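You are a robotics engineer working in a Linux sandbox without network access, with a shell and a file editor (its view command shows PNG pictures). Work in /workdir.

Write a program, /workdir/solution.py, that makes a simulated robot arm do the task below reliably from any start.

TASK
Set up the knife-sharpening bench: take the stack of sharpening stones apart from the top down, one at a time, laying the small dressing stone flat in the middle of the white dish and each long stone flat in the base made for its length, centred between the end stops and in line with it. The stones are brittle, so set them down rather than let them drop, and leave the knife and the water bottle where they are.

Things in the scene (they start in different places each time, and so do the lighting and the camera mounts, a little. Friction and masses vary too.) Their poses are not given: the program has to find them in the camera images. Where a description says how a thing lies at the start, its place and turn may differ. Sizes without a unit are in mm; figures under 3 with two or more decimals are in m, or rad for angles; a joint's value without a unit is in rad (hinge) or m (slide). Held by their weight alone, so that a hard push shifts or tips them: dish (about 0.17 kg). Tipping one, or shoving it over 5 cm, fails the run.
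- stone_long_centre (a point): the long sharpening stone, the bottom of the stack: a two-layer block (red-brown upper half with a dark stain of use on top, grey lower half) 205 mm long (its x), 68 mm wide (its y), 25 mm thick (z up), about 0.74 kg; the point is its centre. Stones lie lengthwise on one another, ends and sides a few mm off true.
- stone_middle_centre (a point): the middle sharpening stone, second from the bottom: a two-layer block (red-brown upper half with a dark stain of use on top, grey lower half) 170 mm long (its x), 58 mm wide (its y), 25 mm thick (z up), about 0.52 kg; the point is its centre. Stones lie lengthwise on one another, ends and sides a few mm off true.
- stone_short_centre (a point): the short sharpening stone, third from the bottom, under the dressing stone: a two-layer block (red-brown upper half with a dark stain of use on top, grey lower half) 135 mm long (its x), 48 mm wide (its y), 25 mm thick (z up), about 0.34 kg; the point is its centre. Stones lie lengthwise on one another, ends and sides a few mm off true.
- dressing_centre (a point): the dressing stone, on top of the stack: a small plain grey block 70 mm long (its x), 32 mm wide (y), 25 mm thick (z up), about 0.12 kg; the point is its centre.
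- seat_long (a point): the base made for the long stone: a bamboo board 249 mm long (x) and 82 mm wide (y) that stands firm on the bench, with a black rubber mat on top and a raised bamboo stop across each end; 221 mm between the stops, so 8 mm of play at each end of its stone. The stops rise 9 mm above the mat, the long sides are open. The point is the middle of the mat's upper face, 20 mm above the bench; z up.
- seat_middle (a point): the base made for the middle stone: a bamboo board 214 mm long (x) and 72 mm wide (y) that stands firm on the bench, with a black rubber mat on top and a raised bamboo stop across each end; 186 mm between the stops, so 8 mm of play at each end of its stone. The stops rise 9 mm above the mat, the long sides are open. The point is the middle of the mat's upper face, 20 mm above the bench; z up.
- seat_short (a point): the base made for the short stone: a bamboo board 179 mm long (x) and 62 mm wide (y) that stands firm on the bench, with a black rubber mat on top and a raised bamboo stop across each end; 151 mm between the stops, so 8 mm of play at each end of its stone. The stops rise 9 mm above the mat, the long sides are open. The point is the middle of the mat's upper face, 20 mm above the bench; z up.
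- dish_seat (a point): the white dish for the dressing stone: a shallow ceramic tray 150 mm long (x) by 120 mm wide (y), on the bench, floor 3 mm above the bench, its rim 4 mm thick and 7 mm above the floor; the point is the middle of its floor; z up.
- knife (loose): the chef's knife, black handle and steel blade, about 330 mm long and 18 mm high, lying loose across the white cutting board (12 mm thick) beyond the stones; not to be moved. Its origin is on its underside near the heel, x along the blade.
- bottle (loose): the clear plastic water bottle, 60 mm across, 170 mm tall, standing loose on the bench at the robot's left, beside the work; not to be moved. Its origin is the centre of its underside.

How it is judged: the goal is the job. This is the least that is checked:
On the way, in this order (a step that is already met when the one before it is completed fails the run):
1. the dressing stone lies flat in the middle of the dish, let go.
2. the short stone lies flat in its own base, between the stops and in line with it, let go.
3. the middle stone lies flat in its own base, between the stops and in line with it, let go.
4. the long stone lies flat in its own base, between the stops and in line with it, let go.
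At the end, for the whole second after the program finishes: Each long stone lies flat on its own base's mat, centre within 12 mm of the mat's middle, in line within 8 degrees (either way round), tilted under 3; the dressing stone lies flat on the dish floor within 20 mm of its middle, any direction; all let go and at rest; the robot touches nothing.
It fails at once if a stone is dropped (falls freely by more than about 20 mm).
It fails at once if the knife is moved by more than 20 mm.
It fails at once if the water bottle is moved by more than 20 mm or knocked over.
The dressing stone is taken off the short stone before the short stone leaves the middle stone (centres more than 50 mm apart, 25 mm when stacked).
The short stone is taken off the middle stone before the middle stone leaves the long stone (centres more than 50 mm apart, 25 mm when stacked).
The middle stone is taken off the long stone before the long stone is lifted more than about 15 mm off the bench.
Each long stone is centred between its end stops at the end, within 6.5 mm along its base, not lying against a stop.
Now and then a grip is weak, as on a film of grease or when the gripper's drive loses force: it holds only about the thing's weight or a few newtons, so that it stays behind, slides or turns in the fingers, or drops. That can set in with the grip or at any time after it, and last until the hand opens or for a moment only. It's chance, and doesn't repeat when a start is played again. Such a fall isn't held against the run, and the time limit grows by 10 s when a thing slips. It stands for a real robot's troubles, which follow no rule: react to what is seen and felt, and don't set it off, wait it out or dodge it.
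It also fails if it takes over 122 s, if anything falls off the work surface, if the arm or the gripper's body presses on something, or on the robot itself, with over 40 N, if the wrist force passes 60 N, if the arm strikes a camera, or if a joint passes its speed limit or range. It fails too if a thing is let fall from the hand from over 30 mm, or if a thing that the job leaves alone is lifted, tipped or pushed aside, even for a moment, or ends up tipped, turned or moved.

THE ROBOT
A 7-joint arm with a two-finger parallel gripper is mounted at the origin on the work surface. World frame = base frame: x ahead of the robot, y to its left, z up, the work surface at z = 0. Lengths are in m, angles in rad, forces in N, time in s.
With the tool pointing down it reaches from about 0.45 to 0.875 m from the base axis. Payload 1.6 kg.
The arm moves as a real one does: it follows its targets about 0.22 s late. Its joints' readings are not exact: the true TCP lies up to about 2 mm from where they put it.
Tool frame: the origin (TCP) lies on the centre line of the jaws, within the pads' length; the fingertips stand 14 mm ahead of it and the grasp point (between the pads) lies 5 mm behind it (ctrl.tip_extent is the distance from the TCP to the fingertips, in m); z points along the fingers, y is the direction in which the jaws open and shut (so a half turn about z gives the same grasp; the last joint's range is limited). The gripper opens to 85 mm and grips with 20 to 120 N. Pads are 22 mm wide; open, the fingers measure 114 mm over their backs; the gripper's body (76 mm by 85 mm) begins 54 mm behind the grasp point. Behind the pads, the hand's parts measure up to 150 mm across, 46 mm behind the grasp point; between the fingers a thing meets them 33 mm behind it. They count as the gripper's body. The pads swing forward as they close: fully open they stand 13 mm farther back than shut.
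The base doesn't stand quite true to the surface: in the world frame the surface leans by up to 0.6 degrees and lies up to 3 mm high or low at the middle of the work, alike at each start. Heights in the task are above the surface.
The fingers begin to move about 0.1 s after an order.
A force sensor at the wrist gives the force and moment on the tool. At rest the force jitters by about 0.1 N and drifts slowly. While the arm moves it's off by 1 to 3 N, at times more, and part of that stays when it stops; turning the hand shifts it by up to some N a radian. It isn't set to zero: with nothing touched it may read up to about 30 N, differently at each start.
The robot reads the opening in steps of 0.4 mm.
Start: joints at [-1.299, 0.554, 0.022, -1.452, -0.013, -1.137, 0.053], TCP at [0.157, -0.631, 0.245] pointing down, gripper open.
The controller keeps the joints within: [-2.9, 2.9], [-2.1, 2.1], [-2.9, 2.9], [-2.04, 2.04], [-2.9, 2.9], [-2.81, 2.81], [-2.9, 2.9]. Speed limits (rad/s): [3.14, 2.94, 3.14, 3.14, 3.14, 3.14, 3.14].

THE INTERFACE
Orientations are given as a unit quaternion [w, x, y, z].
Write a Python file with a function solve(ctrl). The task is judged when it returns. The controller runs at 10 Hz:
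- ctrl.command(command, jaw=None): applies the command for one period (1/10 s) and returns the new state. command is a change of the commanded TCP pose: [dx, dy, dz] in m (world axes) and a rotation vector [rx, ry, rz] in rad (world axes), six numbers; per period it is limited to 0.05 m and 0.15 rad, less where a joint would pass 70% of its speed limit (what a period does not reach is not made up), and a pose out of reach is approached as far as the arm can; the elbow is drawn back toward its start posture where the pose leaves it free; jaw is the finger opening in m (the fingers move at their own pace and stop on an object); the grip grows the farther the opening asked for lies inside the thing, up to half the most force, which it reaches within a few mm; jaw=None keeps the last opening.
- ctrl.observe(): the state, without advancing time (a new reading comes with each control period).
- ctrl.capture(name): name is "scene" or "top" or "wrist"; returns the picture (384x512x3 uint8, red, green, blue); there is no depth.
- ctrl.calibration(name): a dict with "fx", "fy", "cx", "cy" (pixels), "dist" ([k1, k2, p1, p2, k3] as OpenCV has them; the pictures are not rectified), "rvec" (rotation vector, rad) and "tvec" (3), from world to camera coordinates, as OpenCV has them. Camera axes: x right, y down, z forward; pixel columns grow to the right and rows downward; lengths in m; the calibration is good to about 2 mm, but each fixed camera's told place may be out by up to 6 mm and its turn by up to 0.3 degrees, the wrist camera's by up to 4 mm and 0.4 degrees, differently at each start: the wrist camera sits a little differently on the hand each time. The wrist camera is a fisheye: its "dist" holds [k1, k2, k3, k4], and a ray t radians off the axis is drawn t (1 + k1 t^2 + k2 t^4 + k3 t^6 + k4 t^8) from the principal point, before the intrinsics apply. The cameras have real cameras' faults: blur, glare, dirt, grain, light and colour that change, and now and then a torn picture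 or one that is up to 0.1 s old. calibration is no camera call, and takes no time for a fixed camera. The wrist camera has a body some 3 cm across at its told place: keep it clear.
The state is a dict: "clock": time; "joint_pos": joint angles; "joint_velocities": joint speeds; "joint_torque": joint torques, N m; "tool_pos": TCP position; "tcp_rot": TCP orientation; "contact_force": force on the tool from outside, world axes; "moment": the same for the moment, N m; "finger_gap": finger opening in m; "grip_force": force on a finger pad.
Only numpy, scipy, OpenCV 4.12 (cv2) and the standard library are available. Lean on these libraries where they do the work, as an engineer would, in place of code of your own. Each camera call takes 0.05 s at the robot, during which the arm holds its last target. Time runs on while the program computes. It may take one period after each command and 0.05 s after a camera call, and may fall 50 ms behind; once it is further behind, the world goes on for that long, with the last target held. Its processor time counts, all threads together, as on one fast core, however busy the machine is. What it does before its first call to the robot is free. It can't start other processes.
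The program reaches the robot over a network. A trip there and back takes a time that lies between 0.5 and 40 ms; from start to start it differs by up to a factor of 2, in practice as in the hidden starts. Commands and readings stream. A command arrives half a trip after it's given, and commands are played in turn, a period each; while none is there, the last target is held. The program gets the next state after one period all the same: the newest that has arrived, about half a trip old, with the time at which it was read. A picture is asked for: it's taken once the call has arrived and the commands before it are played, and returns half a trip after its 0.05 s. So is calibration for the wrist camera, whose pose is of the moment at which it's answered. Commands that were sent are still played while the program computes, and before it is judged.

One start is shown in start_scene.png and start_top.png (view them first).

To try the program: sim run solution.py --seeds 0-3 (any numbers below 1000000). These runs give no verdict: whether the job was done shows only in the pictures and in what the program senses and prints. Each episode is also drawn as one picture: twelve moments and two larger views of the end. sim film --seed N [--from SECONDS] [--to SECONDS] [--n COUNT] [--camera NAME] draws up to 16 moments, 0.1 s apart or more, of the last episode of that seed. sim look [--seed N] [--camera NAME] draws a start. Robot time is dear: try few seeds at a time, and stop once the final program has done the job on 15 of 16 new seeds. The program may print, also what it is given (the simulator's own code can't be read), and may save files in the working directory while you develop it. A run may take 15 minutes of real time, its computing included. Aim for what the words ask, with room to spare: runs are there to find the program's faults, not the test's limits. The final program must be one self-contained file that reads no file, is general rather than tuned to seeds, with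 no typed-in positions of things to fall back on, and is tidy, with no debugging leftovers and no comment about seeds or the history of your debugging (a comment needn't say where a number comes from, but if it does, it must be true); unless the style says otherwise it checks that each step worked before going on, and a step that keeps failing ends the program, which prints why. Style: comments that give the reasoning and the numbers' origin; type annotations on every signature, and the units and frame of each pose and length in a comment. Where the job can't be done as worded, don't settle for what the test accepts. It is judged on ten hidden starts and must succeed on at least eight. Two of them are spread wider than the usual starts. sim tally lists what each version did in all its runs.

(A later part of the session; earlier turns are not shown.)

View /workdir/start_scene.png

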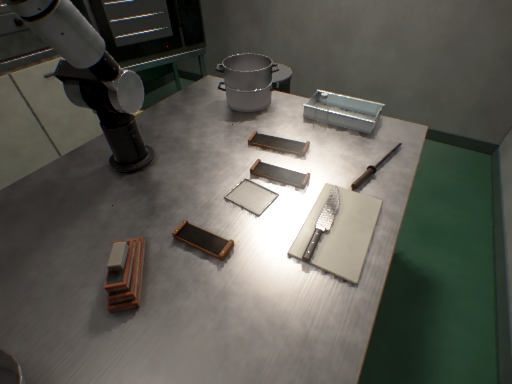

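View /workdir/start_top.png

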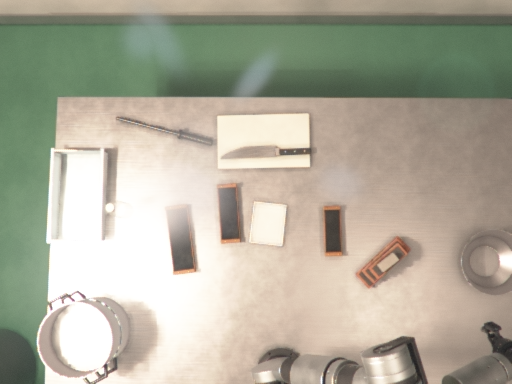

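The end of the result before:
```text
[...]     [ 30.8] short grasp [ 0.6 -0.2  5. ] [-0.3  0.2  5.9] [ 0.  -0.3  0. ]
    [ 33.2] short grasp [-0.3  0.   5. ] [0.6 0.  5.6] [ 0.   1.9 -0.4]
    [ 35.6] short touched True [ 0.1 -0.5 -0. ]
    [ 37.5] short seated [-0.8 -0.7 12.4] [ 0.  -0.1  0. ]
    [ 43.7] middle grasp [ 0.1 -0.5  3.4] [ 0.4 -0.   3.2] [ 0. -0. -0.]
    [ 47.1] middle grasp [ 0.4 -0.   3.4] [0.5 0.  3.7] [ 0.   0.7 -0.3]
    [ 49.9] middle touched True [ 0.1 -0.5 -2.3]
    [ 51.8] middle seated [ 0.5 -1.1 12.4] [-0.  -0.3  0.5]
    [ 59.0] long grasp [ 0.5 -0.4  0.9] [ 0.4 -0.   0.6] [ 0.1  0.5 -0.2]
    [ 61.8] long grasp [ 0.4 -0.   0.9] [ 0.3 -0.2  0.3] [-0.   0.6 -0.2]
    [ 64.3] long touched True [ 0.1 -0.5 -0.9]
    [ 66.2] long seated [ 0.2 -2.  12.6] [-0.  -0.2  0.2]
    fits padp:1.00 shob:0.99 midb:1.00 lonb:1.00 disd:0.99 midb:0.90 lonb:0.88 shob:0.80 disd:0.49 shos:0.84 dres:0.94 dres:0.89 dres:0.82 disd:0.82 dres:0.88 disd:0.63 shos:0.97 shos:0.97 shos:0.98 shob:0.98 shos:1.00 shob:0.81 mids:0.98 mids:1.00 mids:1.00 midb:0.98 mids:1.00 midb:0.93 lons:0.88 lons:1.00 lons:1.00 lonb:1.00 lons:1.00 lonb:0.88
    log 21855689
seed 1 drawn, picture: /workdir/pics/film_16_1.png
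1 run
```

View /workdir/pics/film_16_1.png

```bash
cd /workdir; cat > dev/trace.py <<'E'
import pickle,sys,numpy as np
np.set_printoptions(precision=1,suppress=True,linewidth=200,floatmode='fixed')
L=pickle.load(open(f'data/r_{sys.argv[1]}.pkl','rb')); a,b=map(float,sys.argv[2:4]); t=0
for l in L:
    if l[0]=='cmd':
        s=l[3]; t=s['clock']
        if a<=t<=b: print(f"{t:6.2f}",l[1][:3]*1e3,s['tool_pos']*1e3,'F',s['contact_force'],'M',s['moment']*100,f"jaw {l[2]*1e3:.0f} gap {s['finger_gap']*1e3:.1f} g {s['grip_force']:.1f}")
    elif a<=t<=b and l[0] in('msg','fit'): print('    ',l[1:4])
E
python dev/trace.py 21855689 52 66
```

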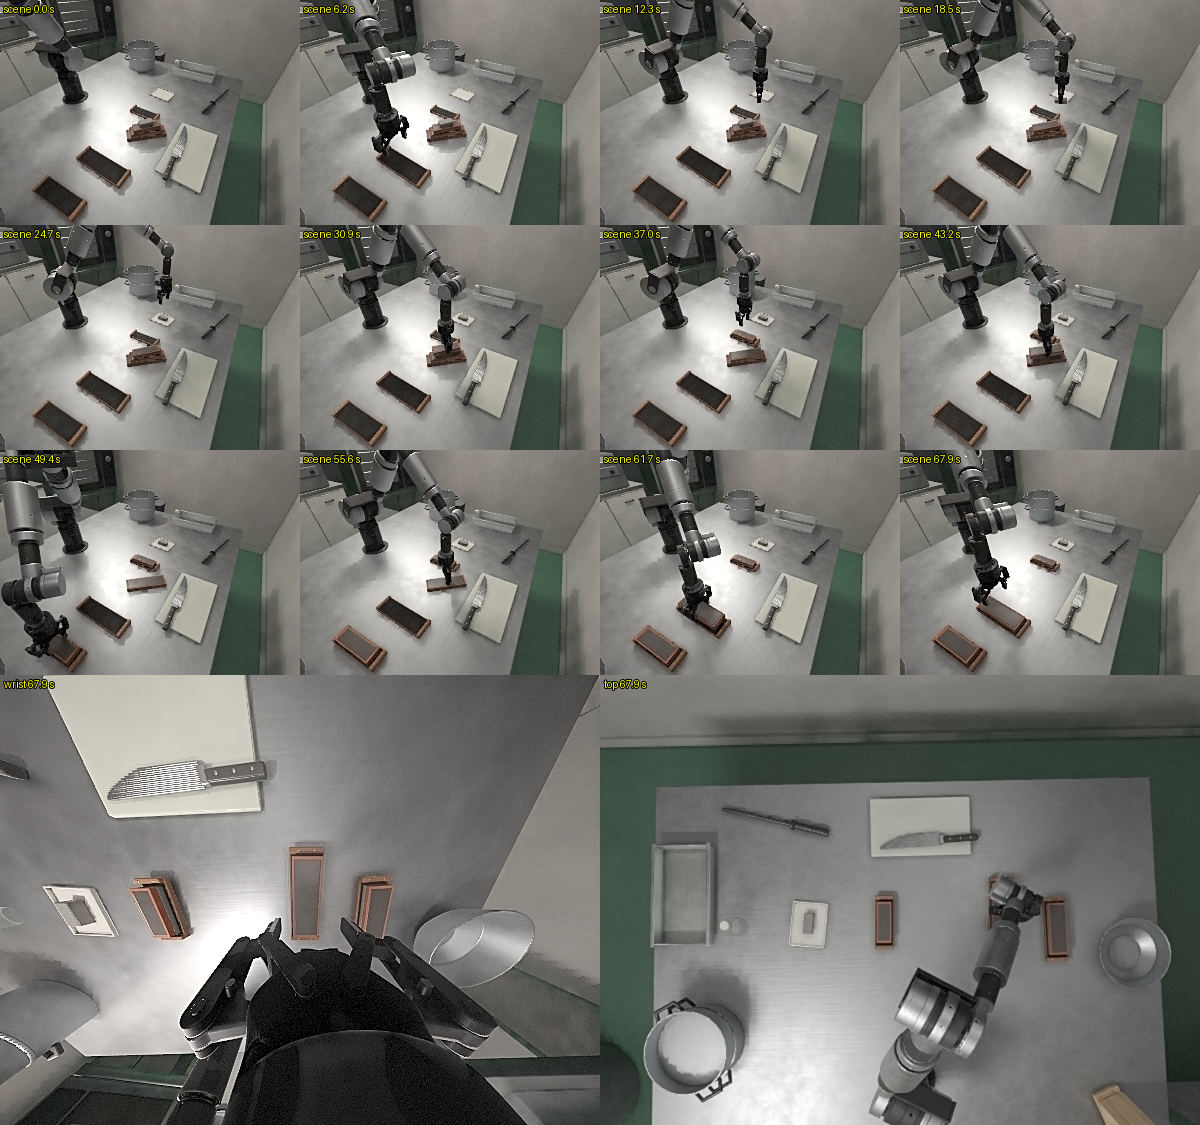

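```text
 52.17 [2.9 4.0 0.0] [ 483.8 -499.1  150.4] F [ 2.6 -3.2 -3.9] M [ 0.1  3.9 -3.8] jaw 85 gap 84.9 g 0.0
 52.27 [ 7.9 11.4  0.0] [ 483.9 -499.0  150.6] F [ 2.3 -3.4 -3.9] M [-2.4  6.6 -4.5] jaw 85 gap 84.9 g 0.0
 52.37 [11.9 18.0  0.0] [ 486.0 -495.6  150.8] F [ 3.1 -2.8 -3.1] M [-3.1  7.2 -2.4] jaw 85 gap 84.9 g 0.0
 52.47 [14.5 23.9  0.0] [ 492.8 -485.7  150.5] F [ 1.5 -3.1 -3.6] M [-5.8  5.7 -4.1] jaw 85 gap 84.9 g 0.0
 52.57 [15.9 29.0  0.0] [ 503.7 -469.4  150.4] F [ 2.2 -4.2 -2.6] M [-4.3  7.2 -3.9] jaw 85 gap 84.9 g 0.0
 52.67 [16.0 33.2  0.0] [ 517.3 -447.6  150.4] F [ 2.6 -5.2 -3.0] M [-3.4  5.3 -3.7] jaw 85 gap 84.9 g 0.0
 52.77 [15.0 36.4  0.0] [ 532.4 -421.1  150.5] F [ 2.1 -1.5 -4.0] M [-3.5  5.5 -2.9] jaw 85 gap 84.9 g 0.0
 52.87 [13.1 38.5  0.0] [ 547.9 -390.2  150.6] F [ 2.1 -0.9 -2.8] M [-2.9  3.2 -3.8] jaw 85 gap 84.9 g 0.0
 52.97 [10.7 39.4  0.0] [ 562.9 -355.8  150.6] F [ 4.1 -1.8 -2.7] M [-3.6  3.8 -2.1] jaw 85 gap 84.9 g 0.0
 53.07 [ 8.0 39.0  0.0] [ 576.5 -318.8  150.7] F [ 0.7 -1.8 -5.7] M [-2.4  3.6 -3.9] jaw 85 gap 84.9 g 0.0
 53.17 [ 5.3 37.3  0.0] [ 588.0 -280.4  150.8] F [ 2.8 -1.8 -3.1] M [-1.4  3.6 -3.1] jaw 85 gap 84.9 g 0.0
 53.27 [ 2.8 34.5  0.0] [ 597.0 -241.9  150.9] F [ 1.1 -1.6 -4.4] M [-0.9  3.5 -2.8] jaw 85 gap 84.9 g 0.0
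 53.37 [ 0.9 30.4  0.0] [ 603.3 -204.4  150.9] F [ 0.1 -2.0 -3.6] M [-0.8  2.2 -2.8] jaw 85 gap 84.9 g 0.0
 53.47 [-0.4 25.4  0.0] [ 607.1 -169.4  151.0] F [-0.6 -0.4 -3.1] M [ 0.5  4.7 -1.3] jaw 85 gap 84.9 g 0.0
 53.57 [-1.0 19.3  0.0] [ 608.8 -137.8  151.1] F [ 2.1  0.6 -4.1] M [-0.4  3.6 -2.3] jaw 85 gap 84.9 g 0.0
 53.67 [-1.0 12.3  0.0] [ 609.0 -110.9  151.1] F [ 1.5  0.4 -3.3] M [ 1.3  4.7 -0.9] jaw 85 gap 84.9 g 0.0
 53.77 [-0.4  4.3  0.0] [608.3 -89.5 151.2] F [-0.9  1.1 -4.0] M [ 0.1  5.8 -1.5] jaw 85 gap 84.9 g 0.0
 53.87 [0.0 0.0 0.0] [607.7 -74.5 151.2] F [ 0.8 -1.0 -3.9] M [ 3.5  5.7 -1.3] jaw 85 gap 84.9 g 0.0
 53.97 [0.0 0.0 0.0] [606.8 -67.5 150.9] F [ 0.8  0.2 -3.7] M [-1.2  5.7 -1.2] jaw 85 gap 84.9 g 0.0
 54.07 [0.0 0.0 0.0] [606.1 -65.1 150.6] F [ 0.4 -0.9 -3.9] M [-2.0  5.2 -1.5] jaw 85 gap 84.9 g 0.0
 54.17 [0.0 0.0 0.0] [605.7 -64.2 150.7] F [ 0.5 -1.1 -3.7] M [-2.1  5.5 -1.8] jaw 85 gap 84.9 g 0.0
 54.27 [0.0 0.0 0.0] [605.2 -63.6 150.7] F [ 0.4 -0.6 -3.7] M [-2.1  5.4 -1.4] jaw 85 gap 84.9 g 0.0
 54.37 [0.0 0.0 0.0] [604.9 -63.3 150.7] F [ 0.2 -0.8 -3.7] M [-2.8  4.9 -2.2] jaw 85 gap 84.9 g 0.0
     ([543], 'long stone', 0.8783783783783784)
 54.73 [-0.0  0.0 -3.8] [605.5 -62.6 150.4] F [ 0.6 -0.8 -3.6] M [-4.2  5.1 -3.2] jaw 85 gap 84.9 g 0.0
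 54.83 [ -0.0   0.1 -10.2] [605.9 -62.5 149.7] F [ 0.4 -1.3 -3.3] M [-4.0  4.7 -2.3] jaw 85 gap 84.9 g 0.0
 54.92 [ -0.1   0.2 -14.8] [607.0 -62.6 146.5] F [ 0.1 -1.5 -3.5] M [-3.4  4.3 -1.7] jaw 85 gap 84.9 g 0.0
 55.02 [ -0.1   0.2 -17.5] [606.9 -62.5 138.1] F [ 0.5 -0.3 -1.9] M [-3.2  4.4 -1.1] jaw 85 gap 84.9 g 0.0
 55.12 [ -0.1   0.2 -18.4] [606.4 -62.2 125.0] F [-0.1 -1.2 -3.1] M [-3.4  5.7 -1.8] jaw 85 gap 84.9 g 0.0
 55.23 [ -0.1   0.2 -17.5] [606.0 -62.0 109.0] F [ 0.9 -1.1 -4.4] M [-1.4  4.1 -2.0] jaw 85 gap 84.9 g 0.0
 55.33 [ -0.1   0.2 -14.8] [605.7 -61.7  91.8] F [ 1.9 -0.5 -2.6] M [-4.0  2.6 -2.7] jaw 85 gap 84.9 g 0.0
 55.42 [ -0.0   0.1 -10.2] [605.4 -61.4  74.9] F [ 0.5 -2.2 -1.8] M [-2.4  4.4 -1.8] jaw 85 gap 84.9 g 0.0
 55.52 [-0.0  0.0 -3.8] [605.1 -61.2  60.2] F [ 0.7 -1.1 -3.8] M [-3.2  4.8 -2.5] jaw 85 gap 84.9 g 0.0
 55.62 [0.0 0.0 0.0] [604.8 -61.1  49.6] F [ 0.3 -0.9 -3.7] M [-2.3  4.9 -0.8] jaw 85 gap 84.9 g 0.0
 55.73 [0.0 0.0 0.0] [604.9 -61.0  43.8] F [-0.0 -1.4 -4.4] M [-2.6  4.4 -1.3] jaw 85 gap 84.9 g 0.0
 55.83 [0.0 0.0 0.0] [605.2 -61.1  41.6] F [ 1.3 -1.1 -3.8] M [-1.9  4.2 -2.0] jaw 85 gap 84.9 g 0.0
 55.92 [0.0 0.0 0.0] [605.3 -61.1  40.8] F [ 0.9 -0.7 -3.8] M [-3.2  5.3 -2.2] jaw 85 gap 84.9 g 0.0
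 56.02 [0.0 0.0 0.0] [605.1 -61.1  40.3] F [ 0.4 -1.0 -3.6] M [-1.5  5.6 -1.5] jaw 85 gap 84.9 g 0.0
 56.12 [0.0 0.0 0.0] [604.7 -61.1  39.7] F [ 0.8 -0.9 -3.6] M [-3.5  5.1 -1.8] jaw 85 gap 84.9 g 0.0
 56.23 [0.0 0.0 0.0] [604.5 -61.1  39.4] F [ 0.8 -0.9 -3.6] M [-3.1  5.5 -3.0] jaw 85 gap 84.9 g 0.0
 56.33 [ 0.0 -0.0 -1.6] [604.8 -61.1  39.3] F [ 0.6 -0.9 -3.5] M [-2.9  3.7 -1.8] jaw 85 gap 84.9 g 0.0
 56.42 [ 0.0  0.0 -4.0] [605.1 -61.1  39.0] F [ 0.7 -1.0 -3.5] M [-1.8  4.6 -2.0] jaw 85 gap 84.9 g 0.0
 56.52 [ 0.0  0.0 -5.5] [605.2 -61.1  37.6] F [ 0.3 -1.4 -4.0] M [-4.6  4.3 -0.9] jaw 85 gap 84.9 g 0.0
 56.62 [ 0.0  0.0 -6.0] [605.4 -61.1  34.4] F [ 0.4 -1.6 -3.7] M [-2.1  5.0 -1.3] jaw 85 gap 84.9 g 0.0
 56.73 [ 0.0  0.0 -5.5] [605.6 -61.1  29.8] F [ 1.3 -0.8 -3.9] M [-3.2  5.0 -2.9] jaw 85 gap 84.9 g 0.0
 56.83 [ 0.0  0.0 -4.0] [605.8 -61.1  24.5] F [ 1.0 -0.6 -3.7] M [-2.7  5.4 -0.7] jaw 85 gap 84.9 g 0.0
 56.92 [ 0.0  0.0 -1.6] [605.9 -61.1  19.4] F [ 0.8 -0.9 -2.9] M [-3.2  3.7 -0.4] jaw 85 gap 84.9 g 0.0
 57.02 [0.0 0.0 0.0] [605.4 -61.1  15.3] F [ 0.6 -1.3 -3.8] M [-2.4  5.2 -1.7] jaw 85 gap 84.9 g 0.0
 57.12 [0.0 0.0 0.0] [605.2 -61.1  13.0] F [ 0.9 -1.3 -3.4] M [-1.4  5.5 -2.6] jaw 85 gap 84.9 g 0.0
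 57.23 [0.0 0.0 0.0] [605.2 -61.1  12.1] F [ 0.8 -0.5 -4.2] M [-3.5  3.2 -2.7] jaw 85 gap 84.9 g 0.0
 57.33 [0.0 0.0 0.0] [605.2 -61.1  11.8] F [ 0.9 -0.6 -3.8] M [-3.9  5.4 -1.5] jaw 85 gap 84.9 g 0.0
 57.42 [0.0 0.0 0.0] [605.0 -61.1  11.6] F [ 0.9 -0.8 -3.6] M [-2.5  5.2 -0.8] jaw 58 gap 84.9 g 0.0
 57.52 [0.0 0.0 0.0] [604.7 -61.1  11.4] F [ 0.7 -0.7 -3.7] M [-1.8  5.3 -2.0] jaw 58 gap 76.0 g 0.0
 57.62 [0.0 0.0 0.0] [605.0 -61.3  11.7] F [-1.2  1.9  0.6] M [45.2 39.7 -3.1] jaw 58 gap 66.8 g 67.2
 57.73 [0.0 0.0 0.0] [605.0 -61.3  11.8] F [ 0.8 -1.0  1.3] M [ 1.7 20.8 -2.5] jaw 58 gap 66.8 g 67.3
 57.83 [ 0.0 -0.0  3.0] [605.0 -61.3  11.8] F [ 1.0 -1.1  0.5] M [ 2.6 16.2 -2.0] jaw 58 gap 66.8 g 67.1
 57.92 [0.0 0.0 7.9] [605.0 -61.3  11.8] F [ 2.0 -1.4 -6.0] M [-12.5  -4.3  -1.3] jaw 58 gap 66.8 g 67.3
 58.02 [ 0.0  0.0 11.2] [603.5 -60.7  12.7] F [ -0.1  -0.5 -11.4] M [ 0.1  6.5 -3.0] jaw 58 gap 66.8 g 68.7
 58.12 [ 0.0  0.0 12.9] [603.0 -60.6  18.7] F [  0.0  -1.2 -11.4] M [-1.5  5.9 -2.1] jaw 58 gap 66.8 g 68.7
 58.23 [ 0.0  0.0 12.9] [604.2 -60.9  29.5] F [  0.3  -0.2 -12.4] M [-3.8  2.7 -1.6] jaw 58 gap 66.8 g 68.7
 58.33 [ 0.0  0.0 11.2] [605.1 -61.0  42.1] F [  1.0  -0.0 -11.8] M [-2.7  3.7 -2.2] jaw 58 gap 66.8 g 68.7
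 58.42 [0.0 0.0 7.9] [605.5 -61.1  54.5] F [  0.9  -0.8 -10.3] M [-2.5  3.9 -3.1] jaw 58 gap 66.8 g 68.7
 58.52 [0.0 0.0 3.0] [605.7 -61.1  65.4] F [  0.6  -1.1 -10.6] M [-2.3  4.8 -2.5] jaw 58 gap 66.8 g 68.7
 58.62 [0.0 0.0 0.0] [605.7 -61.1  73.5] F [  0.9  -1.4 -10.1] M [-1.7  4.6 -1.7] jaw 58 gap 66.8 g 68.7
 58.73 [0.0 0.0 0.0] [605.5 -61.1  78.0] F [  1.4  -1.2 -10.1] M [-1.7  4.8 -2.4] jaw 58 gap 66.8 g 68.7
 58.83 [0.0 0.0 0.0] [605.2 -61.1  79.6] F [  0.9  -0.7 -11.1] M [-2.3  5.4 -2.0] jaw 58 gap 66.8 g 68.7
 58.92 [0.0 0.0 0.0] [604.9 -61.1  80.1] F [  0.7  -0.6 -11.2] M [-1.8  5.2 -2.6] jaw 58 gap 66.8 g 68.7
 59.02 [0.0 0.0 0.0] [604.9 -61.1  80.5] F [  0.8  -1.0 -11.3] M [-3.0  5.0 -1.1] jaw 58 gap 66.8 g 68.7
     ([589], 'long stone', 1.0)
     (59.025, 'long grasp [ 0.5 -0.4  0.9] [ 0.4 -0.   0.6] [ 0.1  0.5 -0.2]')
 59.38 [-0.2 -4.5  0.0] [605.1 -61.1  81.3] F [  0.3  -1.0 -10.9] M [-2.3  4.4 -2.5] jaw 58 gap 66.8 g 68.7
 59.48 [ -0.7 -12.5   0.0] [605.2 -61.3  81.4] F [  1.0   0.0 -11.1] M [ 5.3  2.6 -2.5] jaw 58 gap 66.8 g 68.7
 59.58 [ -1.5 -19.1   0.0] [605.3 -64.8  81.8] F [  1.3   1.0 -11.2] M [12.3  3.9 -1.2] jaw 58 gap 66.8 g 68.7
 59.68 [ -2.8 -24.1   0.0] [605.1 -75.6  82.6] F [  0.8   2.1 -10.6] M [ 9.2  1.9 -1.5] jaw 58 gap 66.8 g 68.7
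 59.78 [ -4.5 -27.7   0.0] [603.7 -92.8  82.5] F [  1.2   0.1 -10.8] M [ 7.0  2.7 -1.4] jaw 58 gap 66.8 g 68.6
 59.88 [ -6.2 -29.7   0.0] [ 601.0 -115.0   82.0] F [  1.7   1.1 -11.2] M [ 5.4  0.2 -2.4] jaw 58 gap 66.8 g 68.6
 59.98 [ -7.9 -30.1   0.0] [ 596.9 -140.8   81.5] F [  2.3  -2.7 -12.4] M [ 2.7  1.9 -3.1] jaw 58 gap 66.8 g 68.6
 60.08 [ -9.2 -29.1   0.0] [ 591.4 -168.9   81.4] F [  0.7  -0.7 -11.2] M [ 1.3  1.4 -2.8] jaw 58 gap 66.8 g 68.6
 60.18 [ -9.9 -26.6   0.0] [ 584.3 -197.9   81.3] F [  1.9  -2.1 -11.6] M [-2.9  1.4 -3.8] jaw 58 gap 66.8 g 68.6
 60.28 [ -9.6 -22.8   0.0] [ 575.7 -226.6   81.3] F [  1.4  -3.9 -10.3] M [-3.7  2.6 -4.8] jaw 58 gap 66.8 g 68.6
 60.38 [ -8.2 -17.7   0.0] [ 566.3 -253.4   81.3] F [  3.2  -3.6 -12.2] M [-7.2  2.4 -3.5] jaw 58 gap 66.8 g 68.6
 60.48 [ -5.7 -11.5   0.0] [ 556.8 -277.0   81.3] F [  2.4  -6.4 -11.7] M [-9.5  5.5 -3.6] jaw 58 gap 66.8 g 68.6
 60.58 [-2.1 -4.1  0.0] [ 548.3 -296.1   81.2] F [  1.1  -4.6 -10.7] M [-13.6   8.8  -4.6] jaw 58 gap 66.8 g 68.6
 60.68 [ 0.0  0.0 -2.9] [ 542.1 -309.0   81.3] F [  1.1  -3.0 -10.0] M [-11.2   7.7  -3.7] jaw 58 gap 66.8 g 68.6
 60.78 [ 0.0  0.0 -6.8] [ 538.4 -315.9   81.0] F [  1.3  -3.9 -10.1] M [-6.8  8.6 -3.6] jaw 58 gap 66.8 g 68.6
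 60.88 [ 0.0  0.0 -8.1] [ 538.4 -318.5   78.8] F [  2.3  -3.6 -10.3] M [-2.9  2.7 -3.6] jaw 58 gap 66.8 g 68.6
 60.98 [ 0.0  0.0 -6.8] [ 538.6 -319.3   73.7] F [  2.7  -2.7 -10.5] M [-0.6  1.2 -2.6] jaw 58 gap 66.8 g 68.6
 61.08 [ 0.0  0.0 -2.9] [ 537.7 -319.4   66.4] F [  2.2  -2.6 -10.6] M [ 0.5  3.6 -4.0] jaw 58 gap 66.8 g 68.6
 61.18 [0.0 0.0 0.0] [ 537.0 -319.6   60.0] F [  2.3  -2.5 -11.4] M [-0.8  3.6 -3.0] jaw 58 gap 66.8 g 68.7
 61.28 [0.0 0.0 0.0] [ 536.7 -319.8   56.3] F [  3.0  -3.5 -11.2] M [ 1.1  3.3 -3.8] jaw 58 gap 66.8 g 68.7
 61.38 [0.0 0.0 0.0] [ 536.7 -320.2   55.0] F [  2.6  -3.3 -11.4] M [-0.2  3.2 -3.8] jaw 58 gap 66.8 g 68.7
 61.48 [0.0 0.0 0.0] [ 536.8 -320.4   54.4] F [  2.8  -3.5 -11.1] M [ 0.0  4.0 -4.7] jaw 58 gap 66.8 g 68.7
 61.58 [0.0 0.0 0.0] [ 536.6 -320.4   53.8] F [  2.9  -3.6 -11.0] M [-0.5  3.4 -3.6] jaw 58 gap 66.8 g 68.7
 61.68 [0.0 0.0 0.0] [ 536.5 -320.3   53.3] F [  2.7  -3.3 -11.0] M [ 0.3  3.8 -3.8] jaw 58 gap 66.8 g 68.7
 61.78 [0.0 0.0 0.0] [ 536.5 -320.3   53.3] F [  2.9  -3.5 -10.7] M [ 0.5  4.3 -3.1] jaw 58 gap 66.8 g 68.7
     ([617], 'long stone', 1.0)
     (61.7833, 'long grasp [ 0.4 -0.   0.9] [ 0.3 -0.2  0.3] [-0.   0.6 -0.2]')
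     ([617], 'long base', 1.0)
 62.20 [ 0.0  0.0 -1.8] [ 536.7 -320.5   53.9] F [  2.7  -3.5 -10.7] M [-0.8  4.1 -3.2] jaw 58 gap 66.8 g 68.6
 62.30 [ 0.1  0.1 -4.2] [ 536.8 -320.5   53.7] F [  2.6  -3.3 -10.7] M [ 0.4  3.5 -3.5] jaw 58 gap 66.8 g 68.7
 62.40 [ 0.1  0.1 -5.1] [ 537.2 -320.7   53.0] F [  2.9  -3.5 -10.9] M [ 0.7  3.4 -3.5] jaw 58 gap 66.8 g 68.6
 62.50 [ 0.1  0.1 -4.2] [ 537.4 -320.6   49.9] F [  2.6  -3.5 -11.2] M [-0.9  2.4 -3.0] jaw 58 gap 66.8 g 68.6
 62.60 [ 0.0  0.0 -1.8] [ 537.0 -320.3   45.1] F [  2.9  -3.2 -10.9] M [ 0.5  3.3 -3.7] jaw 58 gap 66.8 g 68.7
 62.70 [0.0 0.0 0.0] [ 536.7 -320.1   40.8] F [  3.1  -3.4 -11.3] M [ 0.4  4.2 -3.5] jaw 58 gap 66.8 g 68.7
 62.80 [0.0 0.0 0.0] [ 536.6 -320.0   38.3] F [  2.6  -3.1 -11.7] M [ 0.4  3.4 -4.7] jaw 58 gap 66.8 g 68.7
 62.90 [0.0 0.0 0.0] [ 536.8 -320.1   37.5] F [  3.0  -3.3 -10.9] M [ 0.2  4.0 -4.3] jaw 58 gap 66.8 g 68.7
 63.00 [0.0 0.0 0.0] [ 536.9 -320.1   37.2] F [  3.0  -3.2 -10.9] M [-0.6  2.4 -3.0] jaw 58 gap 66.8 g 68.7
 63.10 [ 0.0  0.0 -0.7] [ 536.9 -320.1   36.9] F [  2.9  -3.6 -10.8] M [ 1.1  4.7 -3.8] jaw 58 gap 66.8 g 68.7
 63.20 [ 0.0  0.0 -0.7] [ 536.9 -320.1   36.6] F [  3.2  -3.4 -10.7] M [ 0.3  3.5 -3.5] jaw 58 gap 66.8 g 68.7
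 63.30 [ 0.0  0.0 -0.7] [ 536.9 -320.1   36.2] F [  3.1  -3.2 -11.0] M [-0.7  3.8 -2.8] jaw 58 gap 66.8 g 68.7
 63.40 [ 0.0  0.0 -0.7] [ 537.0 -320.1   35.9] F [  2.9  -3.4 -11.1] M [ 0.9  3.9 -3.8] jaw 58 gap 66.8 g 68.7
 63.50 [ 0.0  0.0 -0.7] [ 537.1 -320.2   35.4] F [  2.6  -3.4 -10.8] M [ 0.5  2.7 -3.3] jaw 58 gap 66.8 g 68.6
 63.60 [ 0.0  0.0 -0.7] [ 537.0 -320.1   34.6] F [  2.5  -3.1 -10.9] M [ 1.0  3.1 -4.5] jaw 58 gap 66.8 g 68.7
 63.70 [ 0.0  0.0 -0.7] [ 536.9 -320.1   33.7] F [  3.1  -3.2 -10.4] M [-0.1  3.6 -3.6] jaw 58 gap 66.8 g 68.7
 63.80 [ 0.0  0.0 -0.7] [ 536.9 -320.1   32.9] F [  3.0  -3.3 -10.6] M [ 0.1  3.3 -2.7] jaw 58 gap 66.8 g 68.7
 63.90 [ 0.0  0.0 -0.7] [ 536.9 -320.1   32.2] F [  3.1  -3.0 -10.8] M [ 0.9  3.3 -3.3] jaw 58 gap 66.8 g 68.7
 64.00 [ 0.0  0.0 -0.7] [ 536.9 -320.1   31.5] F [  3.3  -3.3 -10.8] M [-0.3  3.8 -2.8] jaw 58 gap 66.8 g 68.7
 64.10 [ 0.0  0.0 -0.7] [ 536.9 -320.1   30.8] F [  2.8  -3.1 -10.5] M [ 2.0  3.7 -3.7] jaw 58 gap 66.8 g 68.6
 64.20 [ 0.0  0.0 -0.7] [ 537.0 -320.1   30.6] F [ 0.4 -1.0  1.5] M [82.5 58.7 -1.5] jaw 58 gap 66.8 g 70.2
 64.30 [0.0 0.0 1.4] [ 536.9 -320.1   30.5] F [-1.4  0.8 10.1] M [136.2  89.3  -1.4] jaw 58 gap 66.8 g 71.3
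     (64.3, 'long touched True [ 0.1 -0.5 -0.9]')
 64.40 [0.0 0.0 0.0] [ 536.9 -320.1   30.5] F [-1.9  1.2 14.4] M [150.1  94.4  -3.7] jaw 84 gap 66.8 g 71.7
 64.50 [0.0 0.0 0.0] [ 537.6 -320.7   30.1] F [ 2.7 -3.2 -4.1] M [ 0.9  5.6 -4.8] jaw 84 gap 76.0 g 0.0
 64.60 [0.0 0.0 0.0] [ 537.5 -320.7   30.0] F [ 2.8 -3.5 -3.5] M [ 0.7  4.6 -4.0] jaw 84 gap 83.8 g 0.0
 64.70 [0.0 0.0 0.0] [ 537.3 -320.5   29.7] F [ 2.8 -3.2 -3.6] M [-0.3  4.7 -4.2] jaw 84 gap 84.1 g 0.0
 64.80 [0.0 0.0 4.1] [ 537.1 -320.3   29.5] F [ 2.7 -3.4 -3.4] M [ 1.1  4.2 -3.5] jaw 84 gap 84.1 g 0.0
 64.90 [ 0.0  0.0 11.1] [ 536.8 -320.1   30.1] F [ 2.9 -3.5 -3.8] M [ 0.8  3.0 -2.7] jaw 84 gap 84.1 g 0.0
 65.00 [ 0.0  0.0 16.0] [ 536.2 -319.7   34.0] F [ 3.1 -3.0 -4.7] M [-1.0  4.4 -3.8] jaw 84 gap 84.1 g 0.0
 65.10 [ 0.0  0.0 19.0] [ 535.5 -319.4   42.9] F [ 3.2 -4.4 -3.8] M [ 1.7  5.0 -3.9] jaw 84 gap 84.1 g 0.0
 65.20 [ 0.0  0.0 20.0] [ 536.3 -319.8   57.2] F [ 3.0 -3.4 -3.5] M [ 0.0  3.4 -3.2] jaw 84 gap 84.1 g 0.0
 65.30 [ 0.0  0.0 19.0] [ 537.0 -320.1   74.7] F [ 2.9 -2.1 -3.3] M [ 1.8  3.5 -3.0] jaw 84 gap 84.1 g 0.0
 65.40 [ 0.0  0.0 16.0] [ 537.4 -320.3   93.4] F [ 4.4 -3.1 -4.2] M [ 1.1  3.3 -3.1] jaw 84 gap 84.1 g 0.0
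 65.50 [ 0.0  0.0 11.1] [ 537.5 -320.5  111.7] F [ 1.8 -3.2 -4.1] M [-0.2  3.6 -4.9] jaw 84 gap 84.1 g 0.0
 65.60 [0.0 0.0 4.1] [ 537.6 -320.5  127.9] F [ 4.1 -3.0 -3.5] M [ 1.1  4.8 -4.2] jaw 84 gap 84.1 g 0.0
 65.70 [0.0 0.0 0.0] [ 537.7 -320.4  139.5] F [ 4.1 -2.0 -2.7] M [-1.0  4.8 -3.5] jaw 85 gap 84.1 g 0.0
 65.80 [0.0 0.0 0.0] [ 537.4 -320.3  145.6] F [ 3.5 -3.4 -3.5] M [ 0.6  3.6 -2.7] jaw 85 gap 84.9 g 0.0
 65.90 [0.0 0.0 0.0] [ 537.0 -320.1  147.8] F [ 3.0 -3.6 -3.9] M [ 1.3  4.2 -3.3] jaw 85 gap 84.9 g 0.0
 66.00 [0.0 0.0 0.0] [ 536.7 -320.0  148.7] F [ 2.9 -3.6 -3.7] M [ 0.6  3.7 -2.9] jaw 85 gap 84.9 g 0.0
```

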